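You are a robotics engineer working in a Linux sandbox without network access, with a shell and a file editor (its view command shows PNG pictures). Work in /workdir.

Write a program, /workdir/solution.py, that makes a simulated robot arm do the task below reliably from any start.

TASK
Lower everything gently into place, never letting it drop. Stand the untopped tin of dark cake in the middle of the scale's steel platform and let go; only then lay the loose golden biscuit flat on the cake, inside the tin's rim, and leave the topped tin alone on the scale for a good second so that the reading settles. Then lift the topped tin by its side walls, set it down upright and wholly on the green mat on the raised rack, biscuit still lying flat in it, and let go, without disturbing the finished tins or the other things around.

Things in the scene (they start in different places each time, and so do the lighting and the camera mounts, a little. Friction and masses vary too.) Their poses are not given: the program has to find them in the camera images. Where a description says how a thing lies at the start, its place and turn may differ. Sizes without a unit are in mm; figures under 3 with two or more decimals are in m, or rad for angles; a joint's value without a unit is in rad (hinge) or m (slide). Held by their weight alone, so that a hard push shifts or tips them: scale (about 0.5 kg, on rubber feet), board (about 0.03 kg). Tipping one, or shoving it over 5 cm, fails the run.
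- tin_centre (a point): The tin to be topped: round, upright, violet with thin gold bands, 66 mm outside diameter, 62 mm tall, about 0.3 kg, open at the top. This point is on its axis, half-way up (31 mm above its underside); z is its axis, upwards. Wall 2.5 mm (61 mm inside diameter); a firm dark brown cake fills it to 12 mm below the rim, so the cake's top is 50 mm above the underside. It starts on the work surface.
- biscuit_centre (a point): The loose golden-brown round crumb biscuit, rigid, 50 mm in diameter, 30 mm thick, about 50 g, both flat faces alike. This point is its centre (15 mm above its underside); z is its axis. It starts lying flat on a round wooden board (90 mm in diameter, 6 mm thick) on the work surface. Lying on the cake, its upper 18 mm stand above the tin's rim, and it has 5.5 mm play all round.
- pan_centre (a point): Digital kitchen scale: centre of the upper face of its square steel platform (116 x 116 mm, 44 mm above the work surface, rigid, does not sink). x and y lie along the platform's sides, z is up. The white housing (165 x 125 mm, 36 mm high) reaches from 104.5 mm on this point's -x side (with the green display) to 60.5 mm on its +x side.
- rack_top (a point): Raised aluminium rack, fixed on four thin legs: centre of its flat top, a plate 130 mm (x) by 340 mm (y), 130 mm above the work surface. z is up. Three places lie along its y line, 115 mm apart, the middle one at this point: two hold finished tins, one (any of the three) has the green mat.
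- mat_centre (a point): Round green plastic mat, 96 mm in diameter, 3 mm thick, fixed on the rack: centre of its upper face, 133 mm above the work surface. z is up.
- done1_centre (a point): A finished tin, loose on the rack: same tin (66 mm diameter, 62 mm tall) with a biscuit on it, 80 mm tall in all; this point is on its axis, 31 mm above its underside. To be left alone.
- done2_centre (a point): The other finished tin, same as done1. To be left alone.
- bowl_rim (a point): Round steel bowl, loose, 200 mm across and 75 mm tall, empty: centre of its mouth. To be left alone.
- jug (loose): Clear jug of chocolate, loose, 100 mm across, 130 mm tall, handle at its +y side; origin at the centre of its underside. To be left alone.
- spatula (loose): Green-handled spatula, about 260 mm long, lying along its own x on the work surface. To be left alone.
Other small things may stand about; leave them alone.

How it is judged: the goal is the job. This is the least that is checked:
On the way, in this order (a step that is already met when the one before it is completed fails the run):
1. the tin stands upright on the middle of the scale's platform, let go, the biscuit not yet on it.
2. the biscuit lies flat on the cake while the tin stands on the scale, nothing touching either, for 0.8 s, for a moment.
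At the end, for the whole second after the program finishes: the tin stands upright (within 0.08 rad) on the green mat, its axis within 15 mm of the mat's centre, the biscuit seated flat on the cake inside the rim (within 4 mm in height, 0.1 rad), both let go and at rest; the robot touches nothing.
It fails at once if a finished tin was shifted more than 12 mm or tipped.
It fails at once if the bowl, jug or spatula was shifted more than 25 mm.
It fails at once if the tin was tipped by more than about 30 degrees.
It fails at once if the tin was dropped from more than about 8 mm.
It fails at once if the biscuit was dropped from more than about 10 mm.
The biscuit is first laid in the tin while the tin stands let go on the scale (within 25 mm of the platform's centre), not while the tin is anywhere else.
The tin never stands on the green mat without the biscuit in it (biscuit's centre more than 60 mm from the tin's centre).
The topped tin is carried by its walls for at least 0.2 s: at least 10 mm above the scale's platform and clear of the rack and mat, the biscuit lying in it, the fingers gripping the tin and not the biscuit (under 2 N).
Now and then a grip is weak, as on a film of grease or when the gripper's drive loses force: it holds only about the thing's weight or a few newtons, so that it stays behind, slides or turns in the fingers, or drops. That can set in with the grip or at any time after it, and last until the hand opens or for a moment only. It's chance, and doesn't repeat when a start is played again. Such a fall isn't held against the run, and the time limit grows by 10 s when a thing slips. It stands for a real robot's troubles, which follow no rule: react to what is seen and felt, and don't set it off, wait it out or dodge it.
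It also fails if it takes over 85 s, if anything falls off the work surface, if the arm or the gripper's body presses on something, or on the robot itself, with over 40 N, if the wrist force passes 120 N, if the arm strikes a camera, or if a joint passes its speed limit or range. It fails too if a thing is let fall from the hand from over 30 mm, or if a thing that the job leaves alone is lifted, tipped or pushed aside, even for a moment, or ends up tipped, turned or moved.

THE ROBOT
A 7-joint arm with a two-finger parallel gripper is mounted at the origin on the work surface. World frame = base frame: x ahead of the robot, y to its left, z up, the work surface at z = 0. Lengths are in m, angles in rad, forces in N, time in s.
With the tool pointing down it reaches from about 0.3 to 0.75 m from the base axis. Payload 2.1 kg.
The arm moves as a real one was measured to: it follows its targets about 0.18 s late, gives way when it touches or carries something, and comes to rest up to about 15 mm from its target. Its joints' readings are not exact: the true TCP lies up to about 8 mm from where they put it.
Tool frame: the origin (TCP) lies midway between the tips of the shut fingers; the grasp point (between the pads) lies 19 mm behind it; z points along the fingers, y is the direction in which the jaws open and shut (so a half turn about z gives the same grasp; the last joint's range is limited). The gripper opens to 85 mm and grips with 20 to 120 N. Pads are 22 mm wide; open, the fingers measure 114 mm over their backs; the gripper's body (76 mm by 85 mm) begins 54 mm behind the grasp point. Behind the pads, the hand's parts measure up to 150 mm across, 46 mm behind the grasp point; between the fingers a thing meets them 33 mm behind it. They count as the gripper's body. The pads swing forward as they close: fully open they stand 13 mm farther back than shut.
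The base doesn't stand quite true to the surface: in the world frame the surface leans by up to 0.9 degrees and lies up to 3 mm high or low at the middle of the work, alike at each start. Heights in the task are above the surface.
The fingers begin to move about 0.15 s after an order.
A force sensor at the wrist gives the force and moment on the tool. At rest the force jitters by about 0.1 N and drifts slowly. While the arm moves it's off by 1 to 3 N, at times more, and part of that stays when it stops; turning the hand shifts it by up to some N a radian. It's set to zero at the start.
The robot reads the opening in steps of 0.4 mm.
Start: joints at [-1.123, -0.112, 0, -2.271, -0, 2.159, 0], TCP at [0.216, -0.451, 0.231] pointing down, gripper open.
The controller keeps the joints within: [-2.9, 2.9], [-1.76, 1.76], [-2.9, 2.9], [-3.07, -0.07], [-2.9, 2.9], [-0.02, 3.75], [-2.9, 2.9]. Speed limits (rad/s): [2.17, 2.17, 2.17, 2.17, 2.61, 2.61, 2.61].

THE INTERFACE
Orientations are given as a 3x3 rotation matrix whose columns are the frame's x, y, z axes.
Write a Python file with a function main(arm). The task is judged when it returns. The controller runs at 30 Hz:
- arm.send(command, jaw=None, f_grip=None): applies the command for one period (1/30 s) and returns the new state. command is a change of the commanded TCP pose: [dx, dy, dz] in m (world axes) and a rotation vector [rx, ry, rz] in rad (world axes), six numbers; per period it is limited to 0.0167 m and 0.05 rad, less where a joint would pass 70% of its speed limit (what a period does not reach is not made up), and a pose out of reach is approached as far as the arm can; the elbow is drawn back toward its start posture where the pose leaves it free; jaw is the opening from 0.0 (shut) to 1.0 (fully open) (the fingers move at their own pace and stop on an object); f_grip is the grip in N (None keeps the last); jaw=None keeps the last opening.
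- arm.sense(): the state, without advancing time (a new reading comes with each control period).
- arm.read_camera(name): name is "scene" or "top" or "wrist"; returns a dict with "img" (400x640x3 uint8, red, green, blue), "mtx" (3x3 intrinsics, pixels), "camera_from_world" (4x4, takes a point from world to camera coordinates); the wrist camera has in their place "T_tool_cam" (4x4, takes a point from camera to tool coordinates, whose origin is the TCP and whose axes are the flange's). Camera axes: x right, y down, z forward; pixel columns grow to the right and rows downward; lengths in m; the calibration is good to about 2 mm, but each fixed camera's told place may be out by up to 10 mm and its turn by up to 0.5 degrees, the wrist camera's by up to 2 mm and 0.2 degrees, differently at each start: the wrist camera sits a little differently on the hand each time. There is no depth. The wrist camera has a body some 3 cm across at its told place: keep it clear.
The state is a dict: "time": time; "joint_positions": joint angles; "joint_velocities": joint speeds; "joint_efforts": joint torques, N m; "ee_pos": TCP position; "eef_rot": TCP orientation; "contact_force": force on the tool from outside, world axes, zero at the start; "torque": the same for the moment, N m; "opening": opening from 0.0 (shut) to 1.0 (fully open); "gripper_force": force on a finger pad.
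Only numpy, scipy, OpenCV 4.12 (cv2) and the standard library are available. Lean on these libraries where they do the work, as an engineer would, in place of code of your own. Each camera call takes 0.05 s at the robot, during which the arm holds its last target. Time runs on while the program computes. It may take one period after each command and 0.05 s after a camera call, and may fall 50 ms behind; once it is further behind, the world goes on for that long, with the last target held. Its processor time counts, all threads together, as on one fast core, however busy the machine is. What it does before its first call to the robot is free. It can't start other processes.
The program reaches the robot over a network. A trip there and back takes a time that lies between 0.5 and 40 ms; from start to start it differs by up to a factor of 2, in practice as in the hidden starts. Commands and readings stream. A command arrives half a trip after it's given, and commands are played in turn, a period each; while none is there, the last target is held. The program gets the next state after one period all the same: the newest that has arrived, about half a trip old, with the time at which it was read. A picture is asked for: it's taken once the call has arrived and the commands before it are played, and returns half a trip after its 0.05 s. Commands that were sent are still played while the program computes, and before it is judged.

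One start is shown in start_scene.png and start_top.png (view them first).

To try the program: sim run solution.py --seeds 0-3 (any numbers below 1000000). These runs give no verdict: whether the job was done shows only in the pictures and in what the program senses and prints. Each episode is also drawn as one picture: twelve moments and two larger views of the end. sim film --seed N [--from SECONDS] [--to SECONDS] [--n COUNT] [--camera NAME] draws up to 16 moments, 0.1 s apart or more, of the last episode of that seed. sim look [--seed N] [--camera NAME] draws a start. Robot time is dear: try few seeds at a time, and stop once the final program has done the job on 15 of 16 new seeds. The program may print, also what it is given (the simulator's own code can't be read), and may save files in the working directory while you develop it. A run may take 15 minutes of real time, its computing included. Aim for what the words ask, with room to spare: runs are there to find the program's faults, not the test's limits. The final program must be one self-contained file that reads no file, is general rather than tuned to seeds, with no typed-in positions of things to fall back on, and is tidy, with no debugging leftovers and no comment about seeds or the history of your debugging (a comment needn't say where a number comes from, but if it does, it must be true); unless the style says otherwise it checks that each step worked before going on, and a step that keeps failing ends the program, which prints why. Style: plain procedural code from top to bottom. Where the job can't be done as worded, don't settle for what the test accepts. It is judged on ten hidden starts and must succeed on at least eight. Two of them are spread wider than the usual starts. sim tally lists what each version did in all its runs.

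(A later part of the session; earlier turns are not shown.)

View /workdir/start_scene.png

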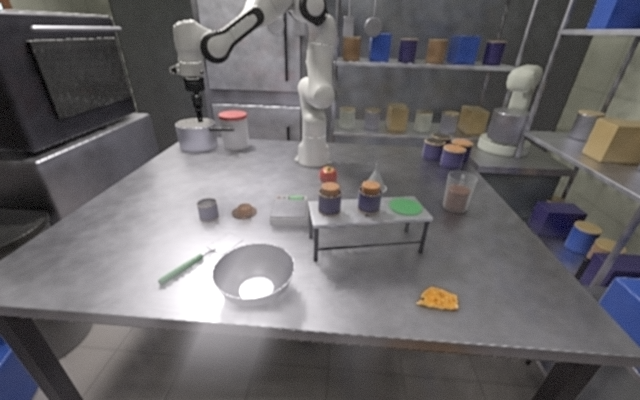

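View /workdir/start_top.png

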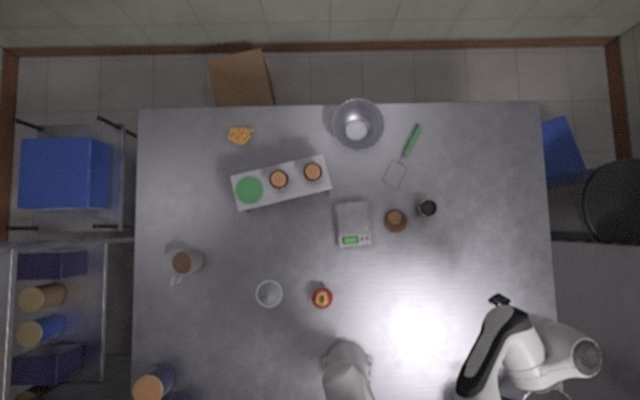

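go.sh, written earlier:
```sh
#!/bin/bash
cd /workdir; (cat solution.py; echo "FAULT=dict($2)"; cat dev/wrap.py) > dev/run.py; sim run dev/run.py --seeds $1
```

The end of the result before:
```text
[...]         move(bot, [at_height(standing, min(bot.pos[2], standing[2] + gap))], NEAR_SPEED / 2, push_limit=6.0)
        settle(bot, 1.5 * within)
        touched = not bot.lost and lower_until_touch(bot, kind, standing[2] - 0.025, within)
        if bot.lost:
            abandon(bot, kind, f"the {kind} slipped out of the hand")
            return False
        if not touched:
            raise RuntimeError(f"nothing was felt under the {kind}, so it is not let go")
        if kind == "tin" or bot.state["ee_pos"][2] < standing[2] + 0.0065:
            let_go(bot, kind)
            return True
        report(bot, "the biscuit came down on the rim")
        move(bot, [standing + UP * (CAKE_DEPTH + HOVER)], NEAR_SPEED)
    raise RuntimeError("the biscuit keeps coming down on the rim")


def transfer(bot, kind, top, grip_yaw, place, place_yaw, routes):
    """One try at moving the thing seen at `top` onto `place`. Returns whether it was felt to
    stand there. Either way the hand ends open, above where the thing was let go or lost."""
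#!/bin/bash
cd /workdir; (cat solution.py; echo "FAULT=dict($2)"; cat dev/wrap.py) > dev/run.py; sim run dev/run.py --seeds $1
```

```bash
cd /workdir; dev/go.sh 8 "near=0.005" 2>&1 | tail -70
```

```text
seed 8: ran (69.27 s, 1.07 s of it while the program computed)
  peaks (forces smoothed over 0.04 s; joint_speed as a share of its limit): {'wrist_N': 4.63, 'joint_speed': 0.48}
  printed:
       scale [ 0.60685027 -0.17364953  0.04614334] 0.5176376007231516
       locate tin [ 589.6 -323.6   59.3] 1.0
       locate tin [ 589.9 -323.4   60.1] 0.99
       grip [-0.6  0.4 -0.7] 64.5 66 8.7083 room 0.04
       locate tin [ 589.6 -322.8   60.9] 0.89
       locate tin [ 590.1 -323.1   75.4] 0.89
       lifted [  0.6   0.2 -28.7] [  0.6   0.2 -28.6]
       locate tin [ 607.9 -176.9  132.5] 0.87
       offset [  0.6   0.1 -28.8] 
       touch [ 605.4 -173.4   77.8] expected [ 606.2 -173.9] 79.5
       locate tin [ 605.7 -173.9  106.3] 1.0
    [ 16.2 s] the tin stands on the scale, 1 mm from its middle
       locate biscuit [ 380.6 -302.4   34. ] 0.92
       locate board [ 378.4 -300.2    2.4] 1.0
       locate biscuit [ 380.8 -301.6   32.6] 0.77
       locate board [ 378.  -299.2    2.3] 0.92
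       grip [ 1.4 -0.5 -0.7] 48.2 41 23.1833 room 0.121
       locate biscuit [ 381.5 -302.4   32.9] 0.89
       locate biscuit [ 383.3 -303.5   47.9] 0.9
       lifted [ -0.3  -0.  -16.7] [ -0.3   0.1 -16.7]
       INJECT near 27.0167 [ 0.60255257 -0.17058777  0.14495862]
       locate biscuit None 0.45
       offset None weak
       locate tin [ 605.7 -174.3  108.4] 0.72
    [ 27.6 s] the biscuit slipped out of the hand
       locate tin [ 606.4 -174.1  106.9] 0.73
       locate biscuit [ 603.9 -171.3  126.2] 0.84
       over [-2.5  2.8 19.3]
    [ 30.3 s] the biscuit may lie askew on the tin; laying it again
       locate biscuit [ 604.1 -167.7  128. ] 0.78
       grip [ 1.  -0.3  0.6] 47.8 41 37.1583 room -0.004
       locate biscuit [ 604.2 -167.3  125.8] 0.73
       locate biscuit [ 602.8 -166.6  142.1] 0.77
       lifted [ -2.9   0.3 -15.4] [ -2.9   0.2 -15.3]
       locate biscuit [ 601.4 -172.8  159.8] 0.86
       offset [ -2.9   0.1 -15.4] 
       locate tin [ 606.3 -174.1  106.6] 0.57
       touch [ 611.3 -173.4  124.3] expected [ 608.8 -172.6] 109.2
    [ 43.8 s] the biscuit came down on the rim
       locate biscuit [ 608.8 -173.2  153.4] 0.83
       offset [ -2.9   0.1 -15.4] 
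       locate tin [ 606.  -174.   106.3] 0.67
       touch [ 604.8 -174.4  112.6] expected [ 605.  -174.4] 109.0
       locate tin [ 605.7 -174.1  106.5] 0.7
       locate biscuit [ 603.7 -175.5  126.5] 0.86
       over [-2.  -1.4 20. ]
    [ 50.8 s] the biscuit lies on the cake, 2 mm from its middle
       locate mat [471.3  78.5 136.5] 0.98
       locate tin [ 606.2 -174.4  107.1] 0.73
       grip [-1.3  0.4 -0.4] 64.5 66 59.2167 room 0.124
       locate tin [ 605.6 -173.6  107.4] 0.62
       locate tin [ 607.  -174.   121.9] 0.63
       lifted [  1.    0.1 -28.4] [  1.    0.1 -28.3]
       locate tin [473.8  76.1 225.9] 0.59
       offset [  1.    0.3 -29.3] 
       touch [471.1  78.6 169.3] expected [471.2  77.5] 170.2
       locate tin [470.3  79.9 196.9] 0.72
       locate biscuit [471.1  77.4 215.4] 0.8
       over [ 0.7 -2.5 18.5]
    [ 67.8 s] the topped tin stands on the mat, 2 mm from its middle
    least gaps {'scale': (0.039, 7.2), 'finished 1': (0.049, 66.1)}
    saved data/r_1799215862146.pk
seed 8 drawn, picture: /workdir/pics/film_28_8.png
1 run
```

```bash
cd /workdir; cp solution.py dev/solution_dev.py; grep -v "# DEV" dev/solution_dev.py > solution.py; python3 -m py_compile solution.py && echo ok; awk 'length>120' solution.py; grep -n -i "seed\|debug\|open(\|print(" solution.py; python3 -m pyflakes solution.py 2>&1 | head; wc -l solution.py; md5sum solution.py; sim run solution.py --seeds 200-203
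```

```text
ok
61:    print(f"[{bot.state['time']:5.1f} s] {text}")
936 solution.py
3128434a39ee780bc8475bb442c858cc  solution.py
seed 200: ran (65.95 s, 1.3 s of it while the program computed)
  peaks (forces smoothed over 0.04 s; joint_speed as a share of its limit): {'wrist_N': 5.73, 'joint_speed': 0.32}
  printed:
    [ 17.4 s] the tin stands on the scale, 4 mm from its middle
    [ 23.8 s] the grip on the biscuit is weak
    [ 38.5 s] the biscuit lies on the cake, 2 mm from its middle
    [ 47.4 s] the grip on the tin is weak
    [ 64.6 s] the topped tin stands on the mat, 2 mm from its middle
seed 201: ran (58.21 s, 0.78 s of it while the program computed)
  peaks (forces smoothed over 0.04 s; joint_speed as a share of its limit): {'wrist_N': 5.45, 'joint_speed': 0.42}
  printed:
    [ 17.4 s] the tin stands on the scale, 1 mm from its middle
    [ 34.2 s] the biscuit lies on the cake, 3 mm from its middle
    [ 56.9 s] the topped tin stands on the mat, 4 mm from its middle
seed 202: ran (55.91 s, 0.87 s of it while the program computed)
  peaks (forces smoothed over 0.04 s; joint_speed as a share of its limit): {'wrist_N': 4.04, 'joint_speed': 0.43}
  printed:
    [ 17.9 s] the tin stands on the scale, 2 mm from its middle
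    [ 34.9 s] the biscuit lies on the cake, 3 mm from its middle
    [ 54.5 s] the topped tin stands on the mat, 1 mm from its middle
seed 203: ran (60.02 s, 0.8 s of it while the program computed)
  peaks (forces smoothed over 0.04 s; joint_speed as a share of its limit): {'wrist_N': 5.87, 'joint_speed': 0.32}
  printed:
    [ 19.8 s] the tin stands on the scale, 3 mm from its middle
    [ 37.0 s] the biscuit lies on the cake, 1 mm from its middle
    [ 58.7 s] the topped tin stands on the mat, 4 mm from its middle
seed 200 drawn, picture: /workdir/pics/film_32_200.png
seed 201 drawn, picture: /workdir/pics/film_32_201.png
seed 202 drawn, picture: /workdir/pics/film_32_202.png
seed 203 drawn, picture: /workdir/pics/film_32_203.png
4 run
```

View /workdir/pics/film_32_200.png

View /workdir/pics/film_32_201.png

View /workdir/pics/film_32_202.png

View /workdir/pics/film_32_203.png

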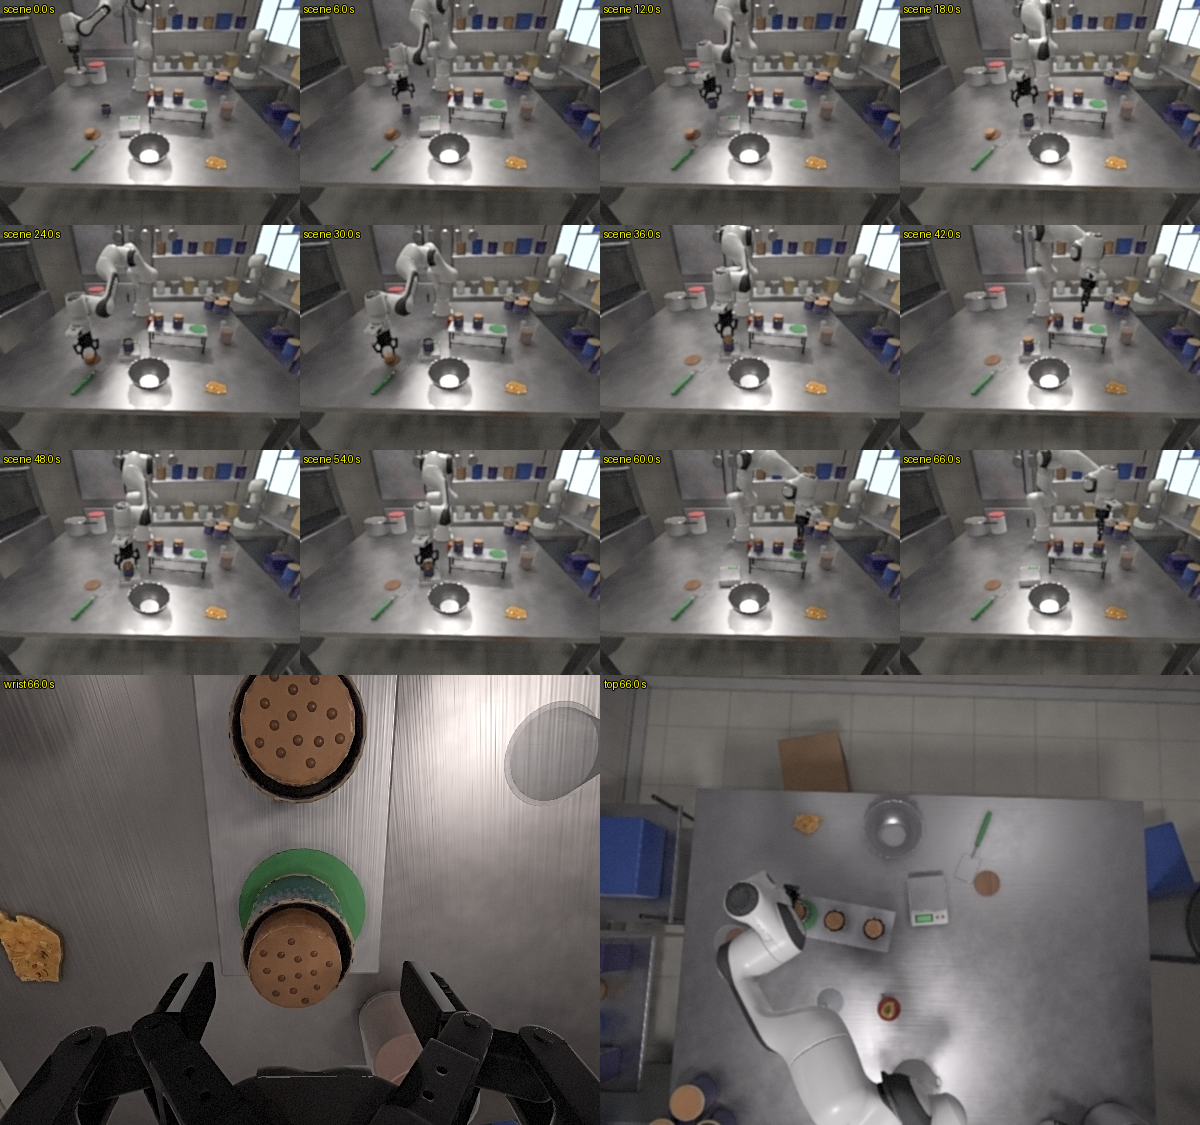

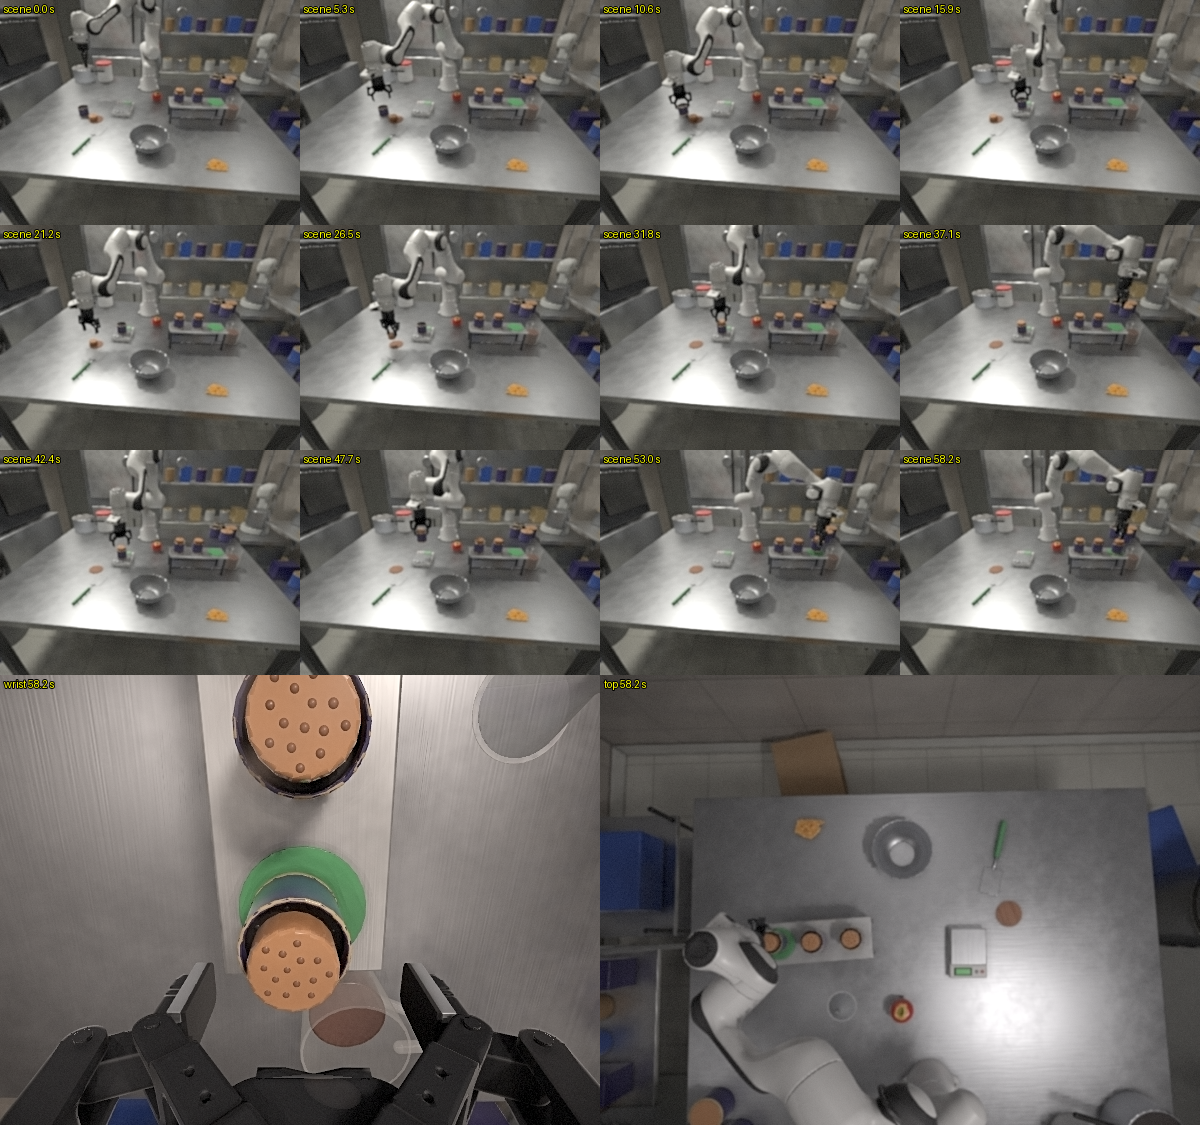

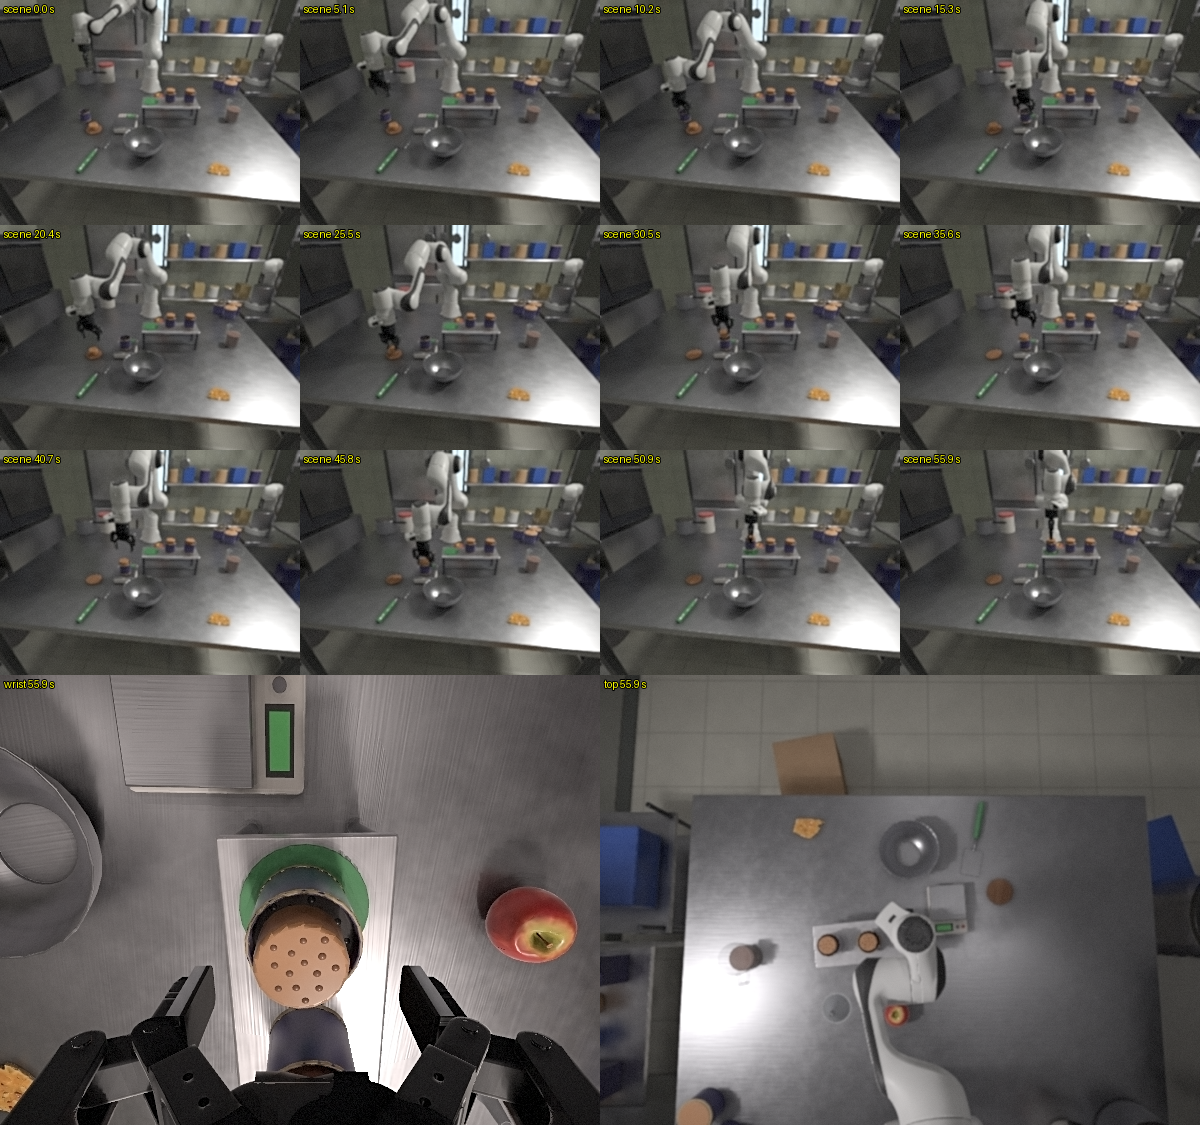

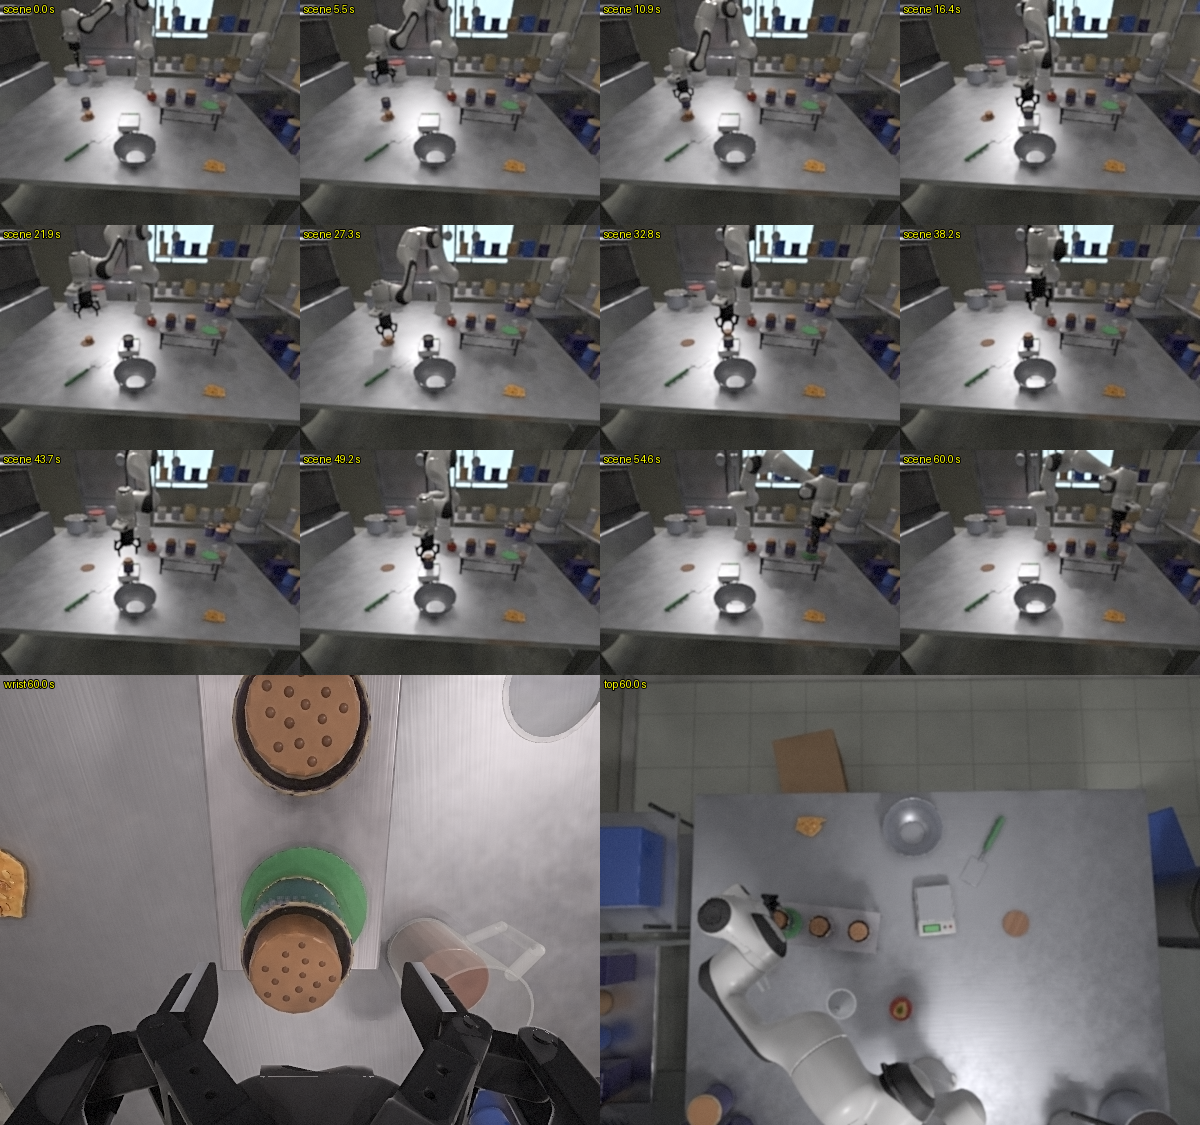

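```bash
cd /workdir; sim run solution.py --seeds 204-207
```

```text
seed 204: ran (52.64 s, 1.09 s of it while the program computed)
  peaks (forces smoothed over 0.04 s; joint_speed as a share of its limit): {'wrist_N': 4.92, 'joint_speed': 0.5}
  printed:
    [ 16.6 s] the tin stands on the scale, 1 mm from its middle
    [ 33.9 s] the biscuit lies on the cake, 2 mm from its middle
    [ 51.3 s] the topped tin stands on the mat, 1 mm from its middle
seed 205: ran (56.87 s, 1.06 s of it while the program computed)
  peaks (forces smoothed over 0.04 s; joint_speed as a share of its limit): {'wrist_N': 4.08, 'joint_speed': 0.4}
  printed:
    [ 17.1 s] the tin stands on the scale, 2 mm from its middle
    [ 34.4 s] the biscuit lies on the cake, 1 mm from its middle
    [ 55.5 s] the topped tin stands on the mat, 2 mm from its middle
seed 206: ran (52.98 s, 0.82 s of it while the program computed)
  peaks (forces smoothed over 0.04 s; joint_speed as a share of its limit): {'wrist_N': 5.78, 'joint_speed': 0.3}
  printed:
    [ 16.9 s] the tin stands on the scale, 2 mm from its middle
    [ 34.3 s] the biscuit lies on the cake, 1 mm from its middle
    [ 51.6 s] the topped tin stands on the mat, 1 mm from its middle
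seed 207: ran (57.18 s, 1.02 s of it while the program computed)
  peaks (forces smoothed over 0.04 s; joint_speed as a share of its limit): {'wrist_N': 5.18, 'joint_speed': 0.32}
  printed:
    [ 18.3 s] the tin stands on the scale, 4 mm from its middle
    [ 36.0 s] the biscuit lies on the cake, 2 mm from its middle
    [ 55.8 s] the topped tin stands on the mat, 3 mm from its middle
seed 204 drawn, picture: /workdir/pics/film_36_204.png
seed 205 drawn, picture: /workdir/pics/film_36_205.png
seed 206 drawn, picture: /workdir/pics/film_36_206.png
seed 207 drawn, picture: /workdir/pics/film_36_207.png
4 run
```

```bash
cd /workdir; cat > dev/ends.py <<'E'
import sys,cv2,numpy as np
rows=[]
for f in sys.argv[1:]:
    im=cv2.imread(f)
    first=cv2.resize(im[0:225,0:300],(450,338)); last=cv2.resize(im[450:675,900:1200],(450,338))
    rows.append(np.hstack([first,last,cv2.resize(im[675:,:],(900,338))]))
cv2.imwrite('/workdir/dev/ends.png',np.vstack(rows))
E
python3 dev/ends.py pics/film_36_20{4,5,6,7}.png
```

View /workdir/dev/ends.png

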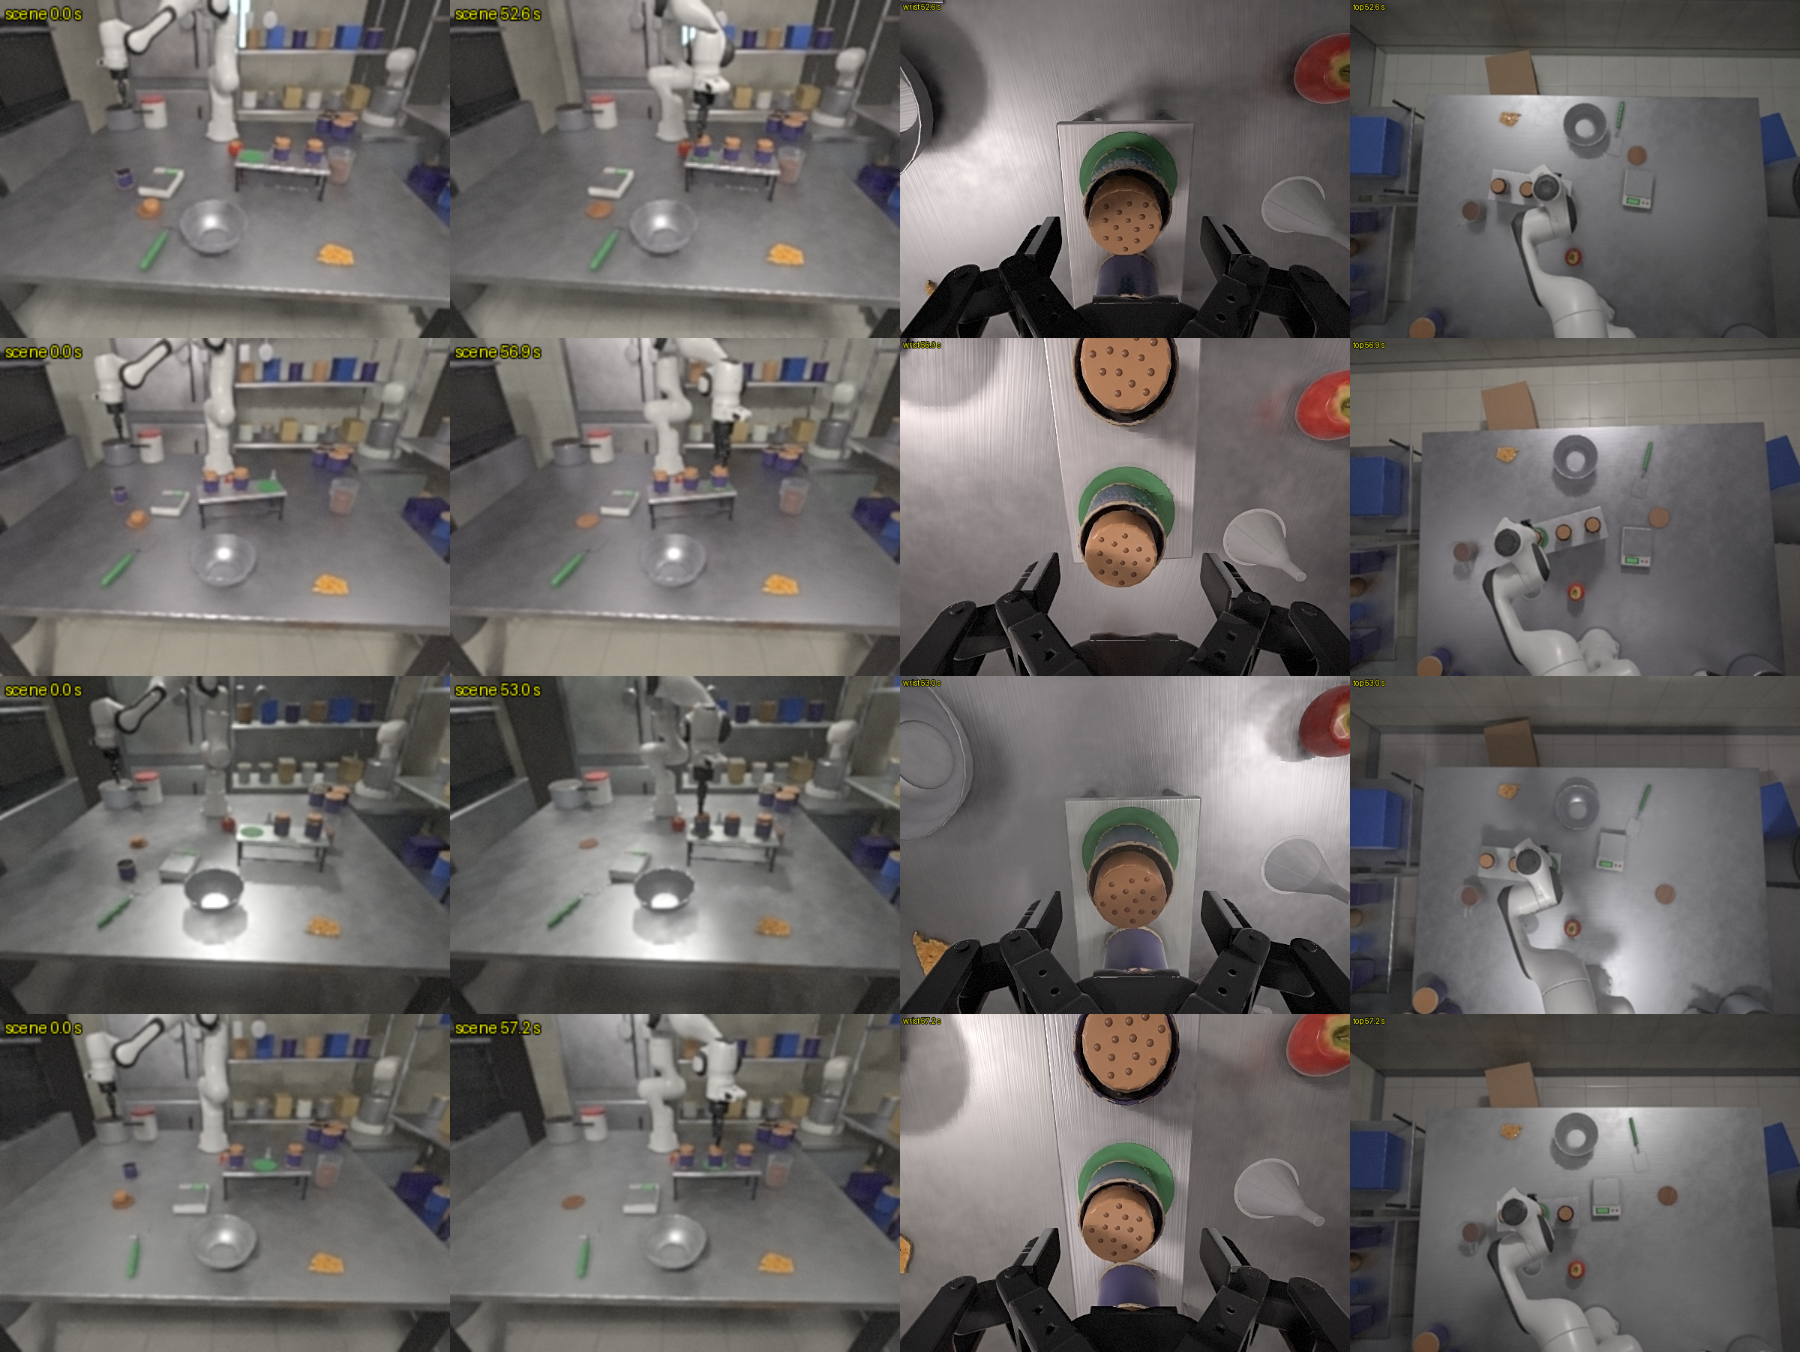

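```bash
cd /workdir; sim run solution.py --seeds 208-211 && python3 dev/ends.py $(ls pics/film_*_20[89].png pics/film_*_21[01].png)
```

View /workdir/dev/ends.png

```text
seed 208: ran (56.28 s, 0.63 s of it while the program computed)
  peaks (forces smoothed over 0.04 s; joint_speed as a share of its limit): {'wrist_N': 4.2, 'joint_speed': 0.39}
  printed:
    [ 17.5 s] the tin stands on the scale, 2 mm from its middle
    [ 34.3 s] the biscuit lies on the cake, 1 mm from its middle
    [ 54.9 s] the topped tin stands on the mat, 4 mm from its middle
seed 209: ran (57.49 s, 1.07 s of it while the program computed)
  peaks (forces smoothed over 0.04 s; joint_speed as a share of its limit): {'wrist_N': 4.19, 'joint_speed': 0.41}
  printed:
    [ 17.2 s] the tin stands on the scale, 4 mm from its middle
    [ 35.4 s] the biscuit lies on the cake, 2 mm from its middle
    [ 56.1 s] the topped tin stands on the mat, 3 mm from its middle
seed 210: ran (55.96 s, 1.07 s of it while the program computed)
  peaks (forces smoothed over 0.04 s; joint_speed as a share of its limit): {'wrist_N': 4.1, 'joint_speed': 0.46}
  printed:
    [ 17.2 s] the tin stands on the scale, 2 mm from its middle
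    [ 34.2 s] the biscuit lies on the cake, 1 mm from its middle
    [ 54.6 s] the topped tin stands on the mat, 5 mm from its middle
seed 211: ran (54.83 s, 0.88 s of it while the program computed)
  peaks (forces smoothed over 0.04 s; joint_speed as a share of its limit): {'wrist_N': 5.03, 'joint_speed': 0.49}
  printed:
    [ 17.6 s] the tin stands on the scale, 4 mm from its middle
    [ 33.9 s] the biscuit lies on the cake, 1 mm from its middle
    [ 53.5 s] the topped tin stands on the mat, 5 mm from its middle
seed 208 drawn, picture: /workdir/pics/film_40_208.png
seed 209 drawn, picture: /workdir/pics/film_40_209.png
seed 210 drawn, picture: /workdir/pics/film_40_210.png
seed 211 drawn, picture: /workdir/pics/film_40_211.png
4 run
```

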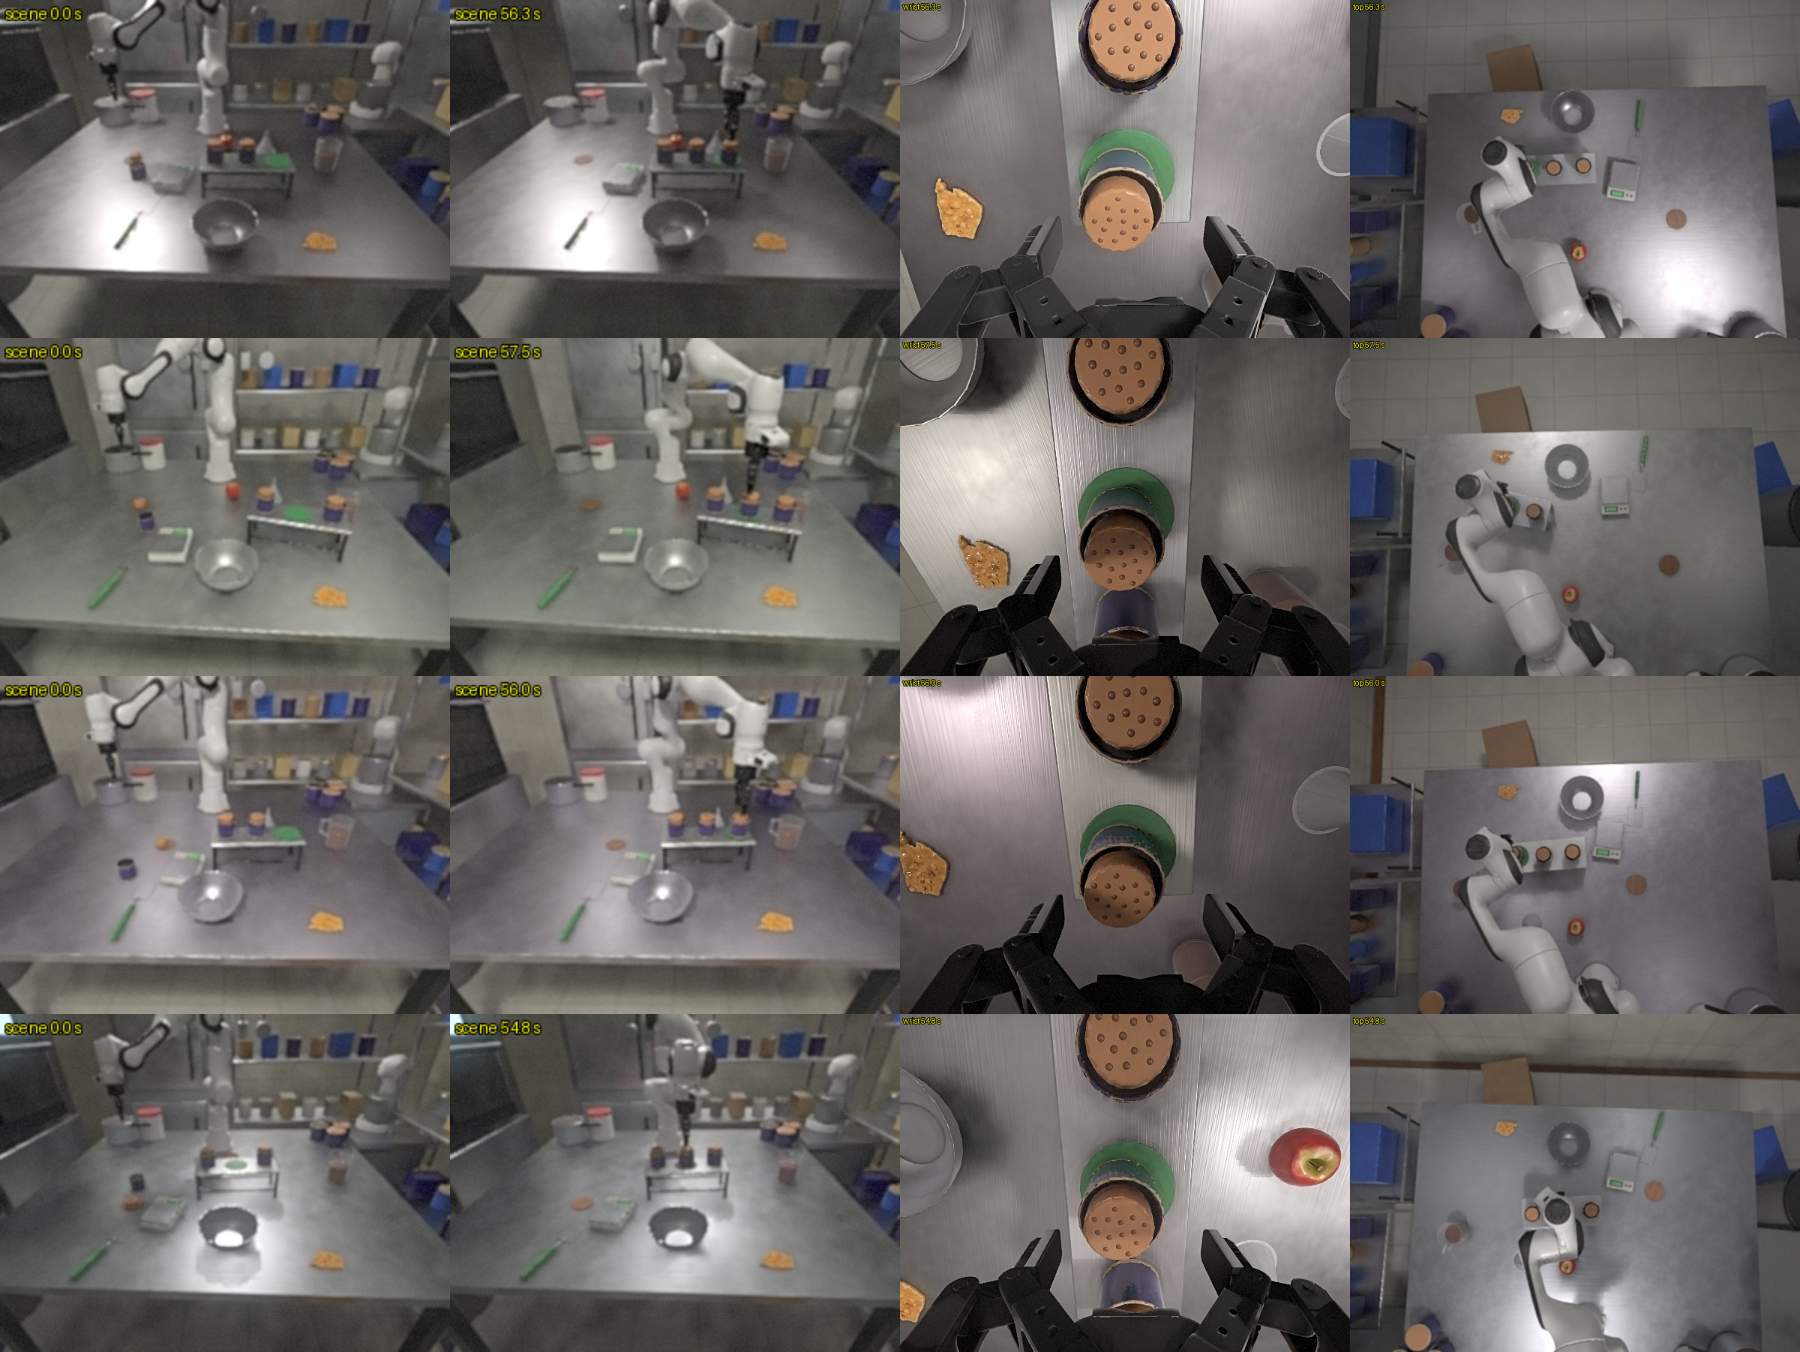

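```bash
cd /workdir; sim run solution.py --seeds 212-215 && python3 dev/ends.py $(ls pics/film_*_21[2345].png)
```

View /workdir/dev/ends.png

```text
seed 212: ran (56.02 s, 1.01 s of it while the program computed)
  peaks (forces smoothed over 0.04 s; joint_speed as a share of its limit): {'wrist_N': 5.32, 'joint_speed': 0.58}
  printed:
    [ 16.1 s] the tin stands on the scale, 1 mm from its middle
    [ 34.3 s] the biscuit lies on the cake, 3 mm from its middle
    [ 54.7 s] the topped tin stands on the mat, 3 mm from its middle
seed 213: ran (54.21 s, 1.02 s of it while the program computed)
  peaks (forces smoothed over 0.04 s; joint_speed as a share of its limit): {'wrist_N': 3.7, 'joint_speed': 0.56}
  printed:
    [ 17.3 s] the tin stands on the scale, 2 mm from its middle
    [ 34.5 s] the biscuit lies on the cake, 2 mm from its middle
    [ 52.9 s] the topped tin stands on the mat, 6 mm from its middle
seed 214: ran (59.43 s, 0.76 s of it while the program computed)
  peaks (forces smoothed over 0.04 s; joint_speed as a share of its limit): {'wrist_N': 5.58, 'joint_speed': 0.42}
  printed:
    [ 16.4 s] the tin stands on the scale, 0 mm from its middle
    [ 31.4 s] the biscuit came down on the rim
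    [ 37.4 s] the biscuit lies on the cake, 1 mm from its middle
    [ 58.1 s] the topped tin stands on the mat, 5 mm from its middle
seed 215: ran (55.49 s, 0.97 s of it while the program computed)
  peaks (forces smoothed over 0.04 s; joint_speed as a share of its limit): {'wrist_N': 4.72, 'joint_speed': 0.34}
  printed:
    [ 16.0 s] the tin stands on the scale, 1 mm from its middle
    [ 33.4 s] the biscuit lies on the cake, 4 mm from its middle
    [ 54.1 s] the topped tin stands on the mat, 4 mm from its middle
seed 212 drawn, picture: /workdir/pics/film_44_212.png
seed 213 drawn, picture: /workdir/pics/film_44_213.png
seed 214 drawn, picture: /workdir/pics/film_44_214.png
seed 215 drawn, picture: /workdir/pics/film_44_215.png
4 run
```

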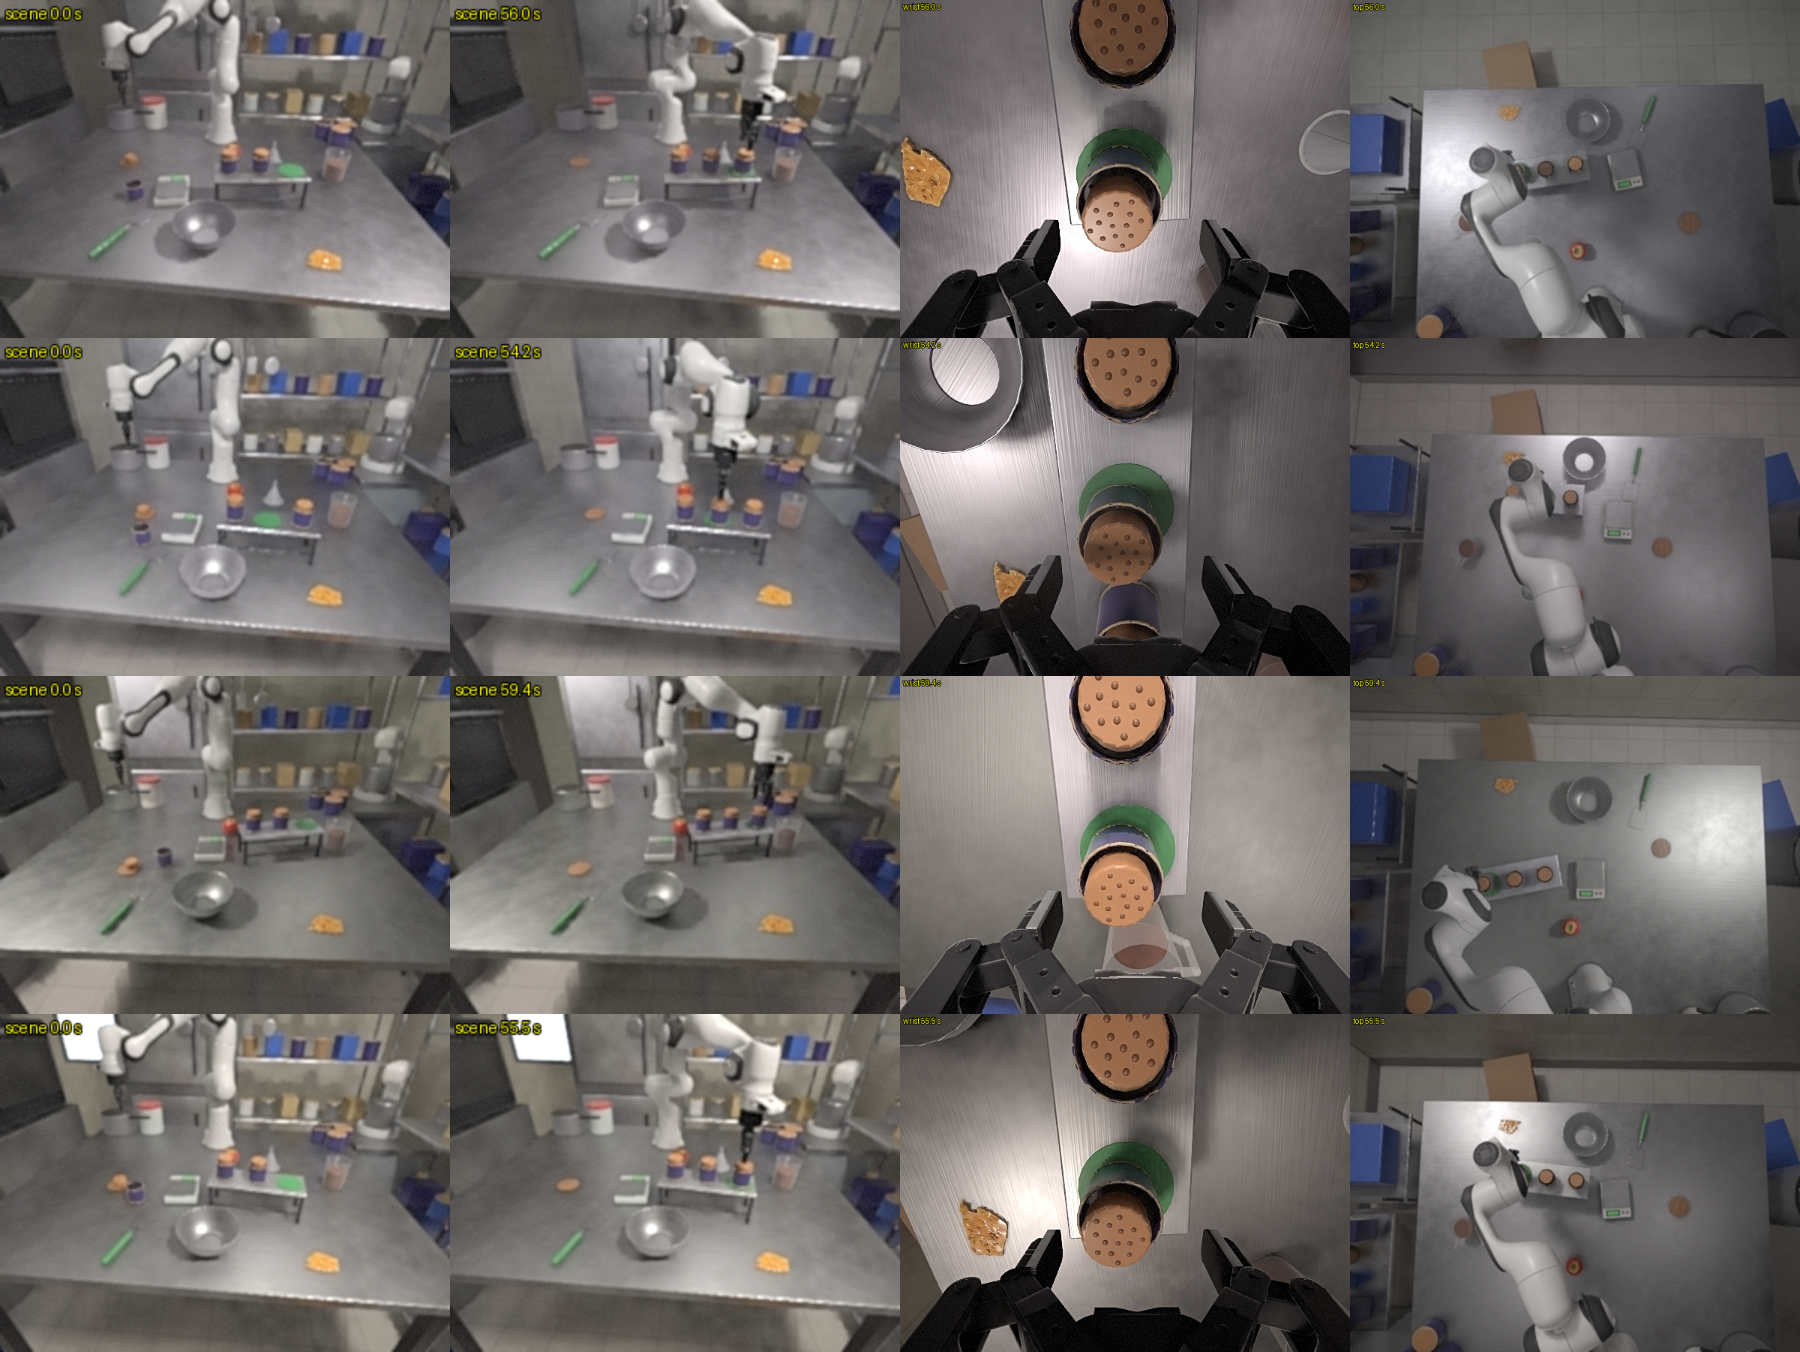

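```bash
cd /workdir; sim film --seed 214 --from 25 --to 37 --n 16 --camera wrist; sim tally; md5sum solution.py
```

```text
picture: /workdir/pics/part_0_214.png
versions 1-5: 11 runs
version 6, dev/run.py: 1 runs, on seeds 29; peak wrist force 5 N, highest fall 56 mm, largest shift of a thing to be left alone 1 mm
version 7, dev/run.py: 1 runs, on seeds 40; peak wrist force 4 N, highest fall 115 mm, largest shift of a thing to be left alone 0 mm
version 8, dev/run.py: 1 runs, on seeds 5; peak wrist force 6 N, highest fall 112 mm, largest shift of a thing to be left alone 0 mm
version 9, dev/run.py: 1 runs, on seeds 5; peak wrist force 5 N, highest fall 125 mm, largest shift of a thing to be left alone 0 mm
version 10, dev/run.py: 1 runs, on seeds 3; peak wrist force 5 N, highest fall 13 mm, largest shift of a thing to be left alone 0 mm
version 11, dev/run.py: 4 runs, on seeds 41,65-66,78; peak wrist force 6 N, highest fall 0 mm, largest shift of a thing to be left alone 0 mm
version 12, dev/run.py: 4 runs, on seeds 47,66,100-101; peak wrist force 6 N, highest fall 0 mm, largest shift of a thing to be left alone 0 mm
version 13, dev/run.py: 1 runs, on seeds 3; peak wrist force 5 N, highest fall 9 mm, largest shift of a thing to be left alone 0 mm
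version 14, dev/run.py: 1 runs, on seeds 7; peak wrist force 8 N, highest fall 143 mm, largest shift of a thing to be left alone 0 mm
version 15, dev/run.py: 1 runs, on seeds 8; peak wrist force 5 N, highest fall 23 mm, largest shift of a thing to be left alone 0 mm
version 16, dev/run.py: 1 runs, on seeds 8; peak wrist force 5 N, highest fall 22 mm, largest shift of a thing to be left alone 0 mm
version 17, solution.py as it stands: 16 runs, on seeds 200-215; peak wrist force 6 N, highest fall 0 mm, largest shift of a thing to be left alone 0 mm
3128434a39ee780bc8475bb442c858cc  solution.py
```

View /workdir/pics/part_0_214.png

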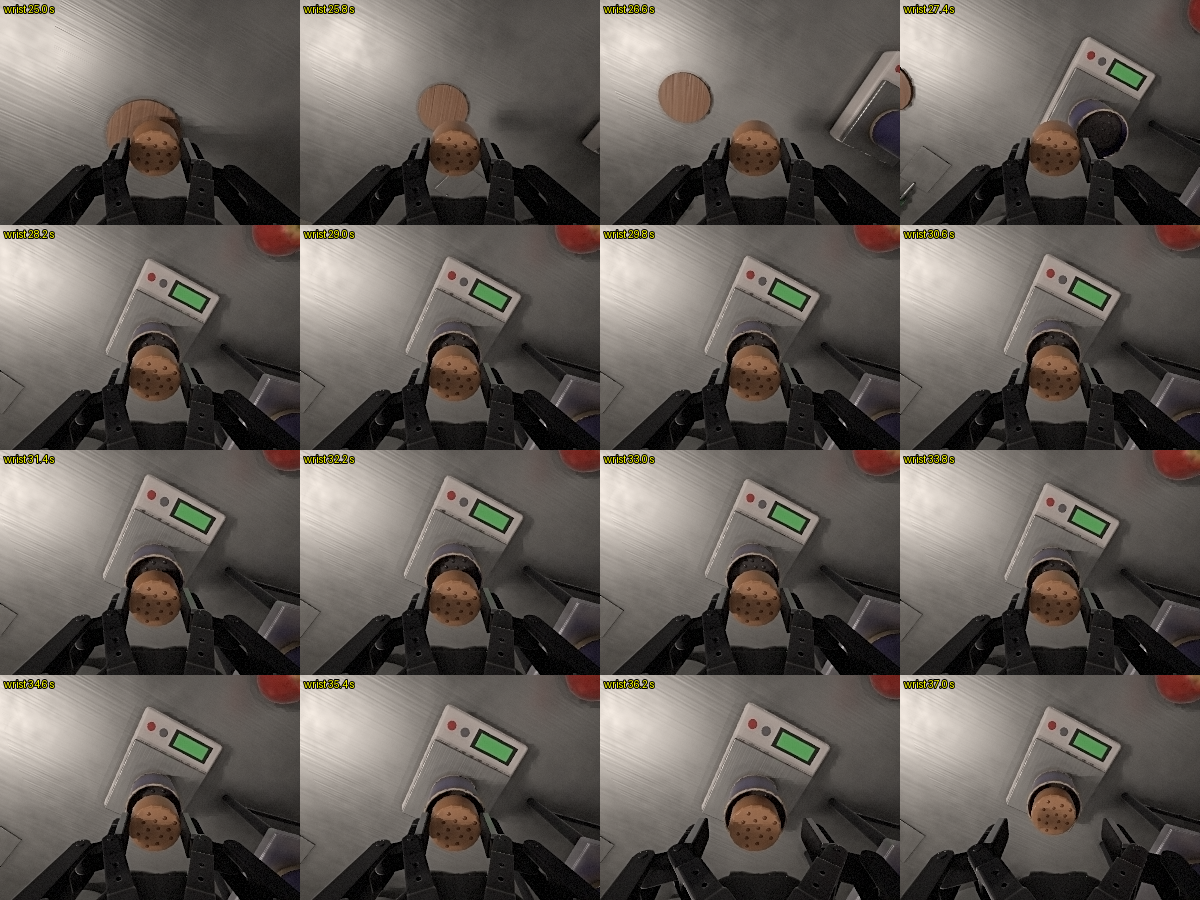

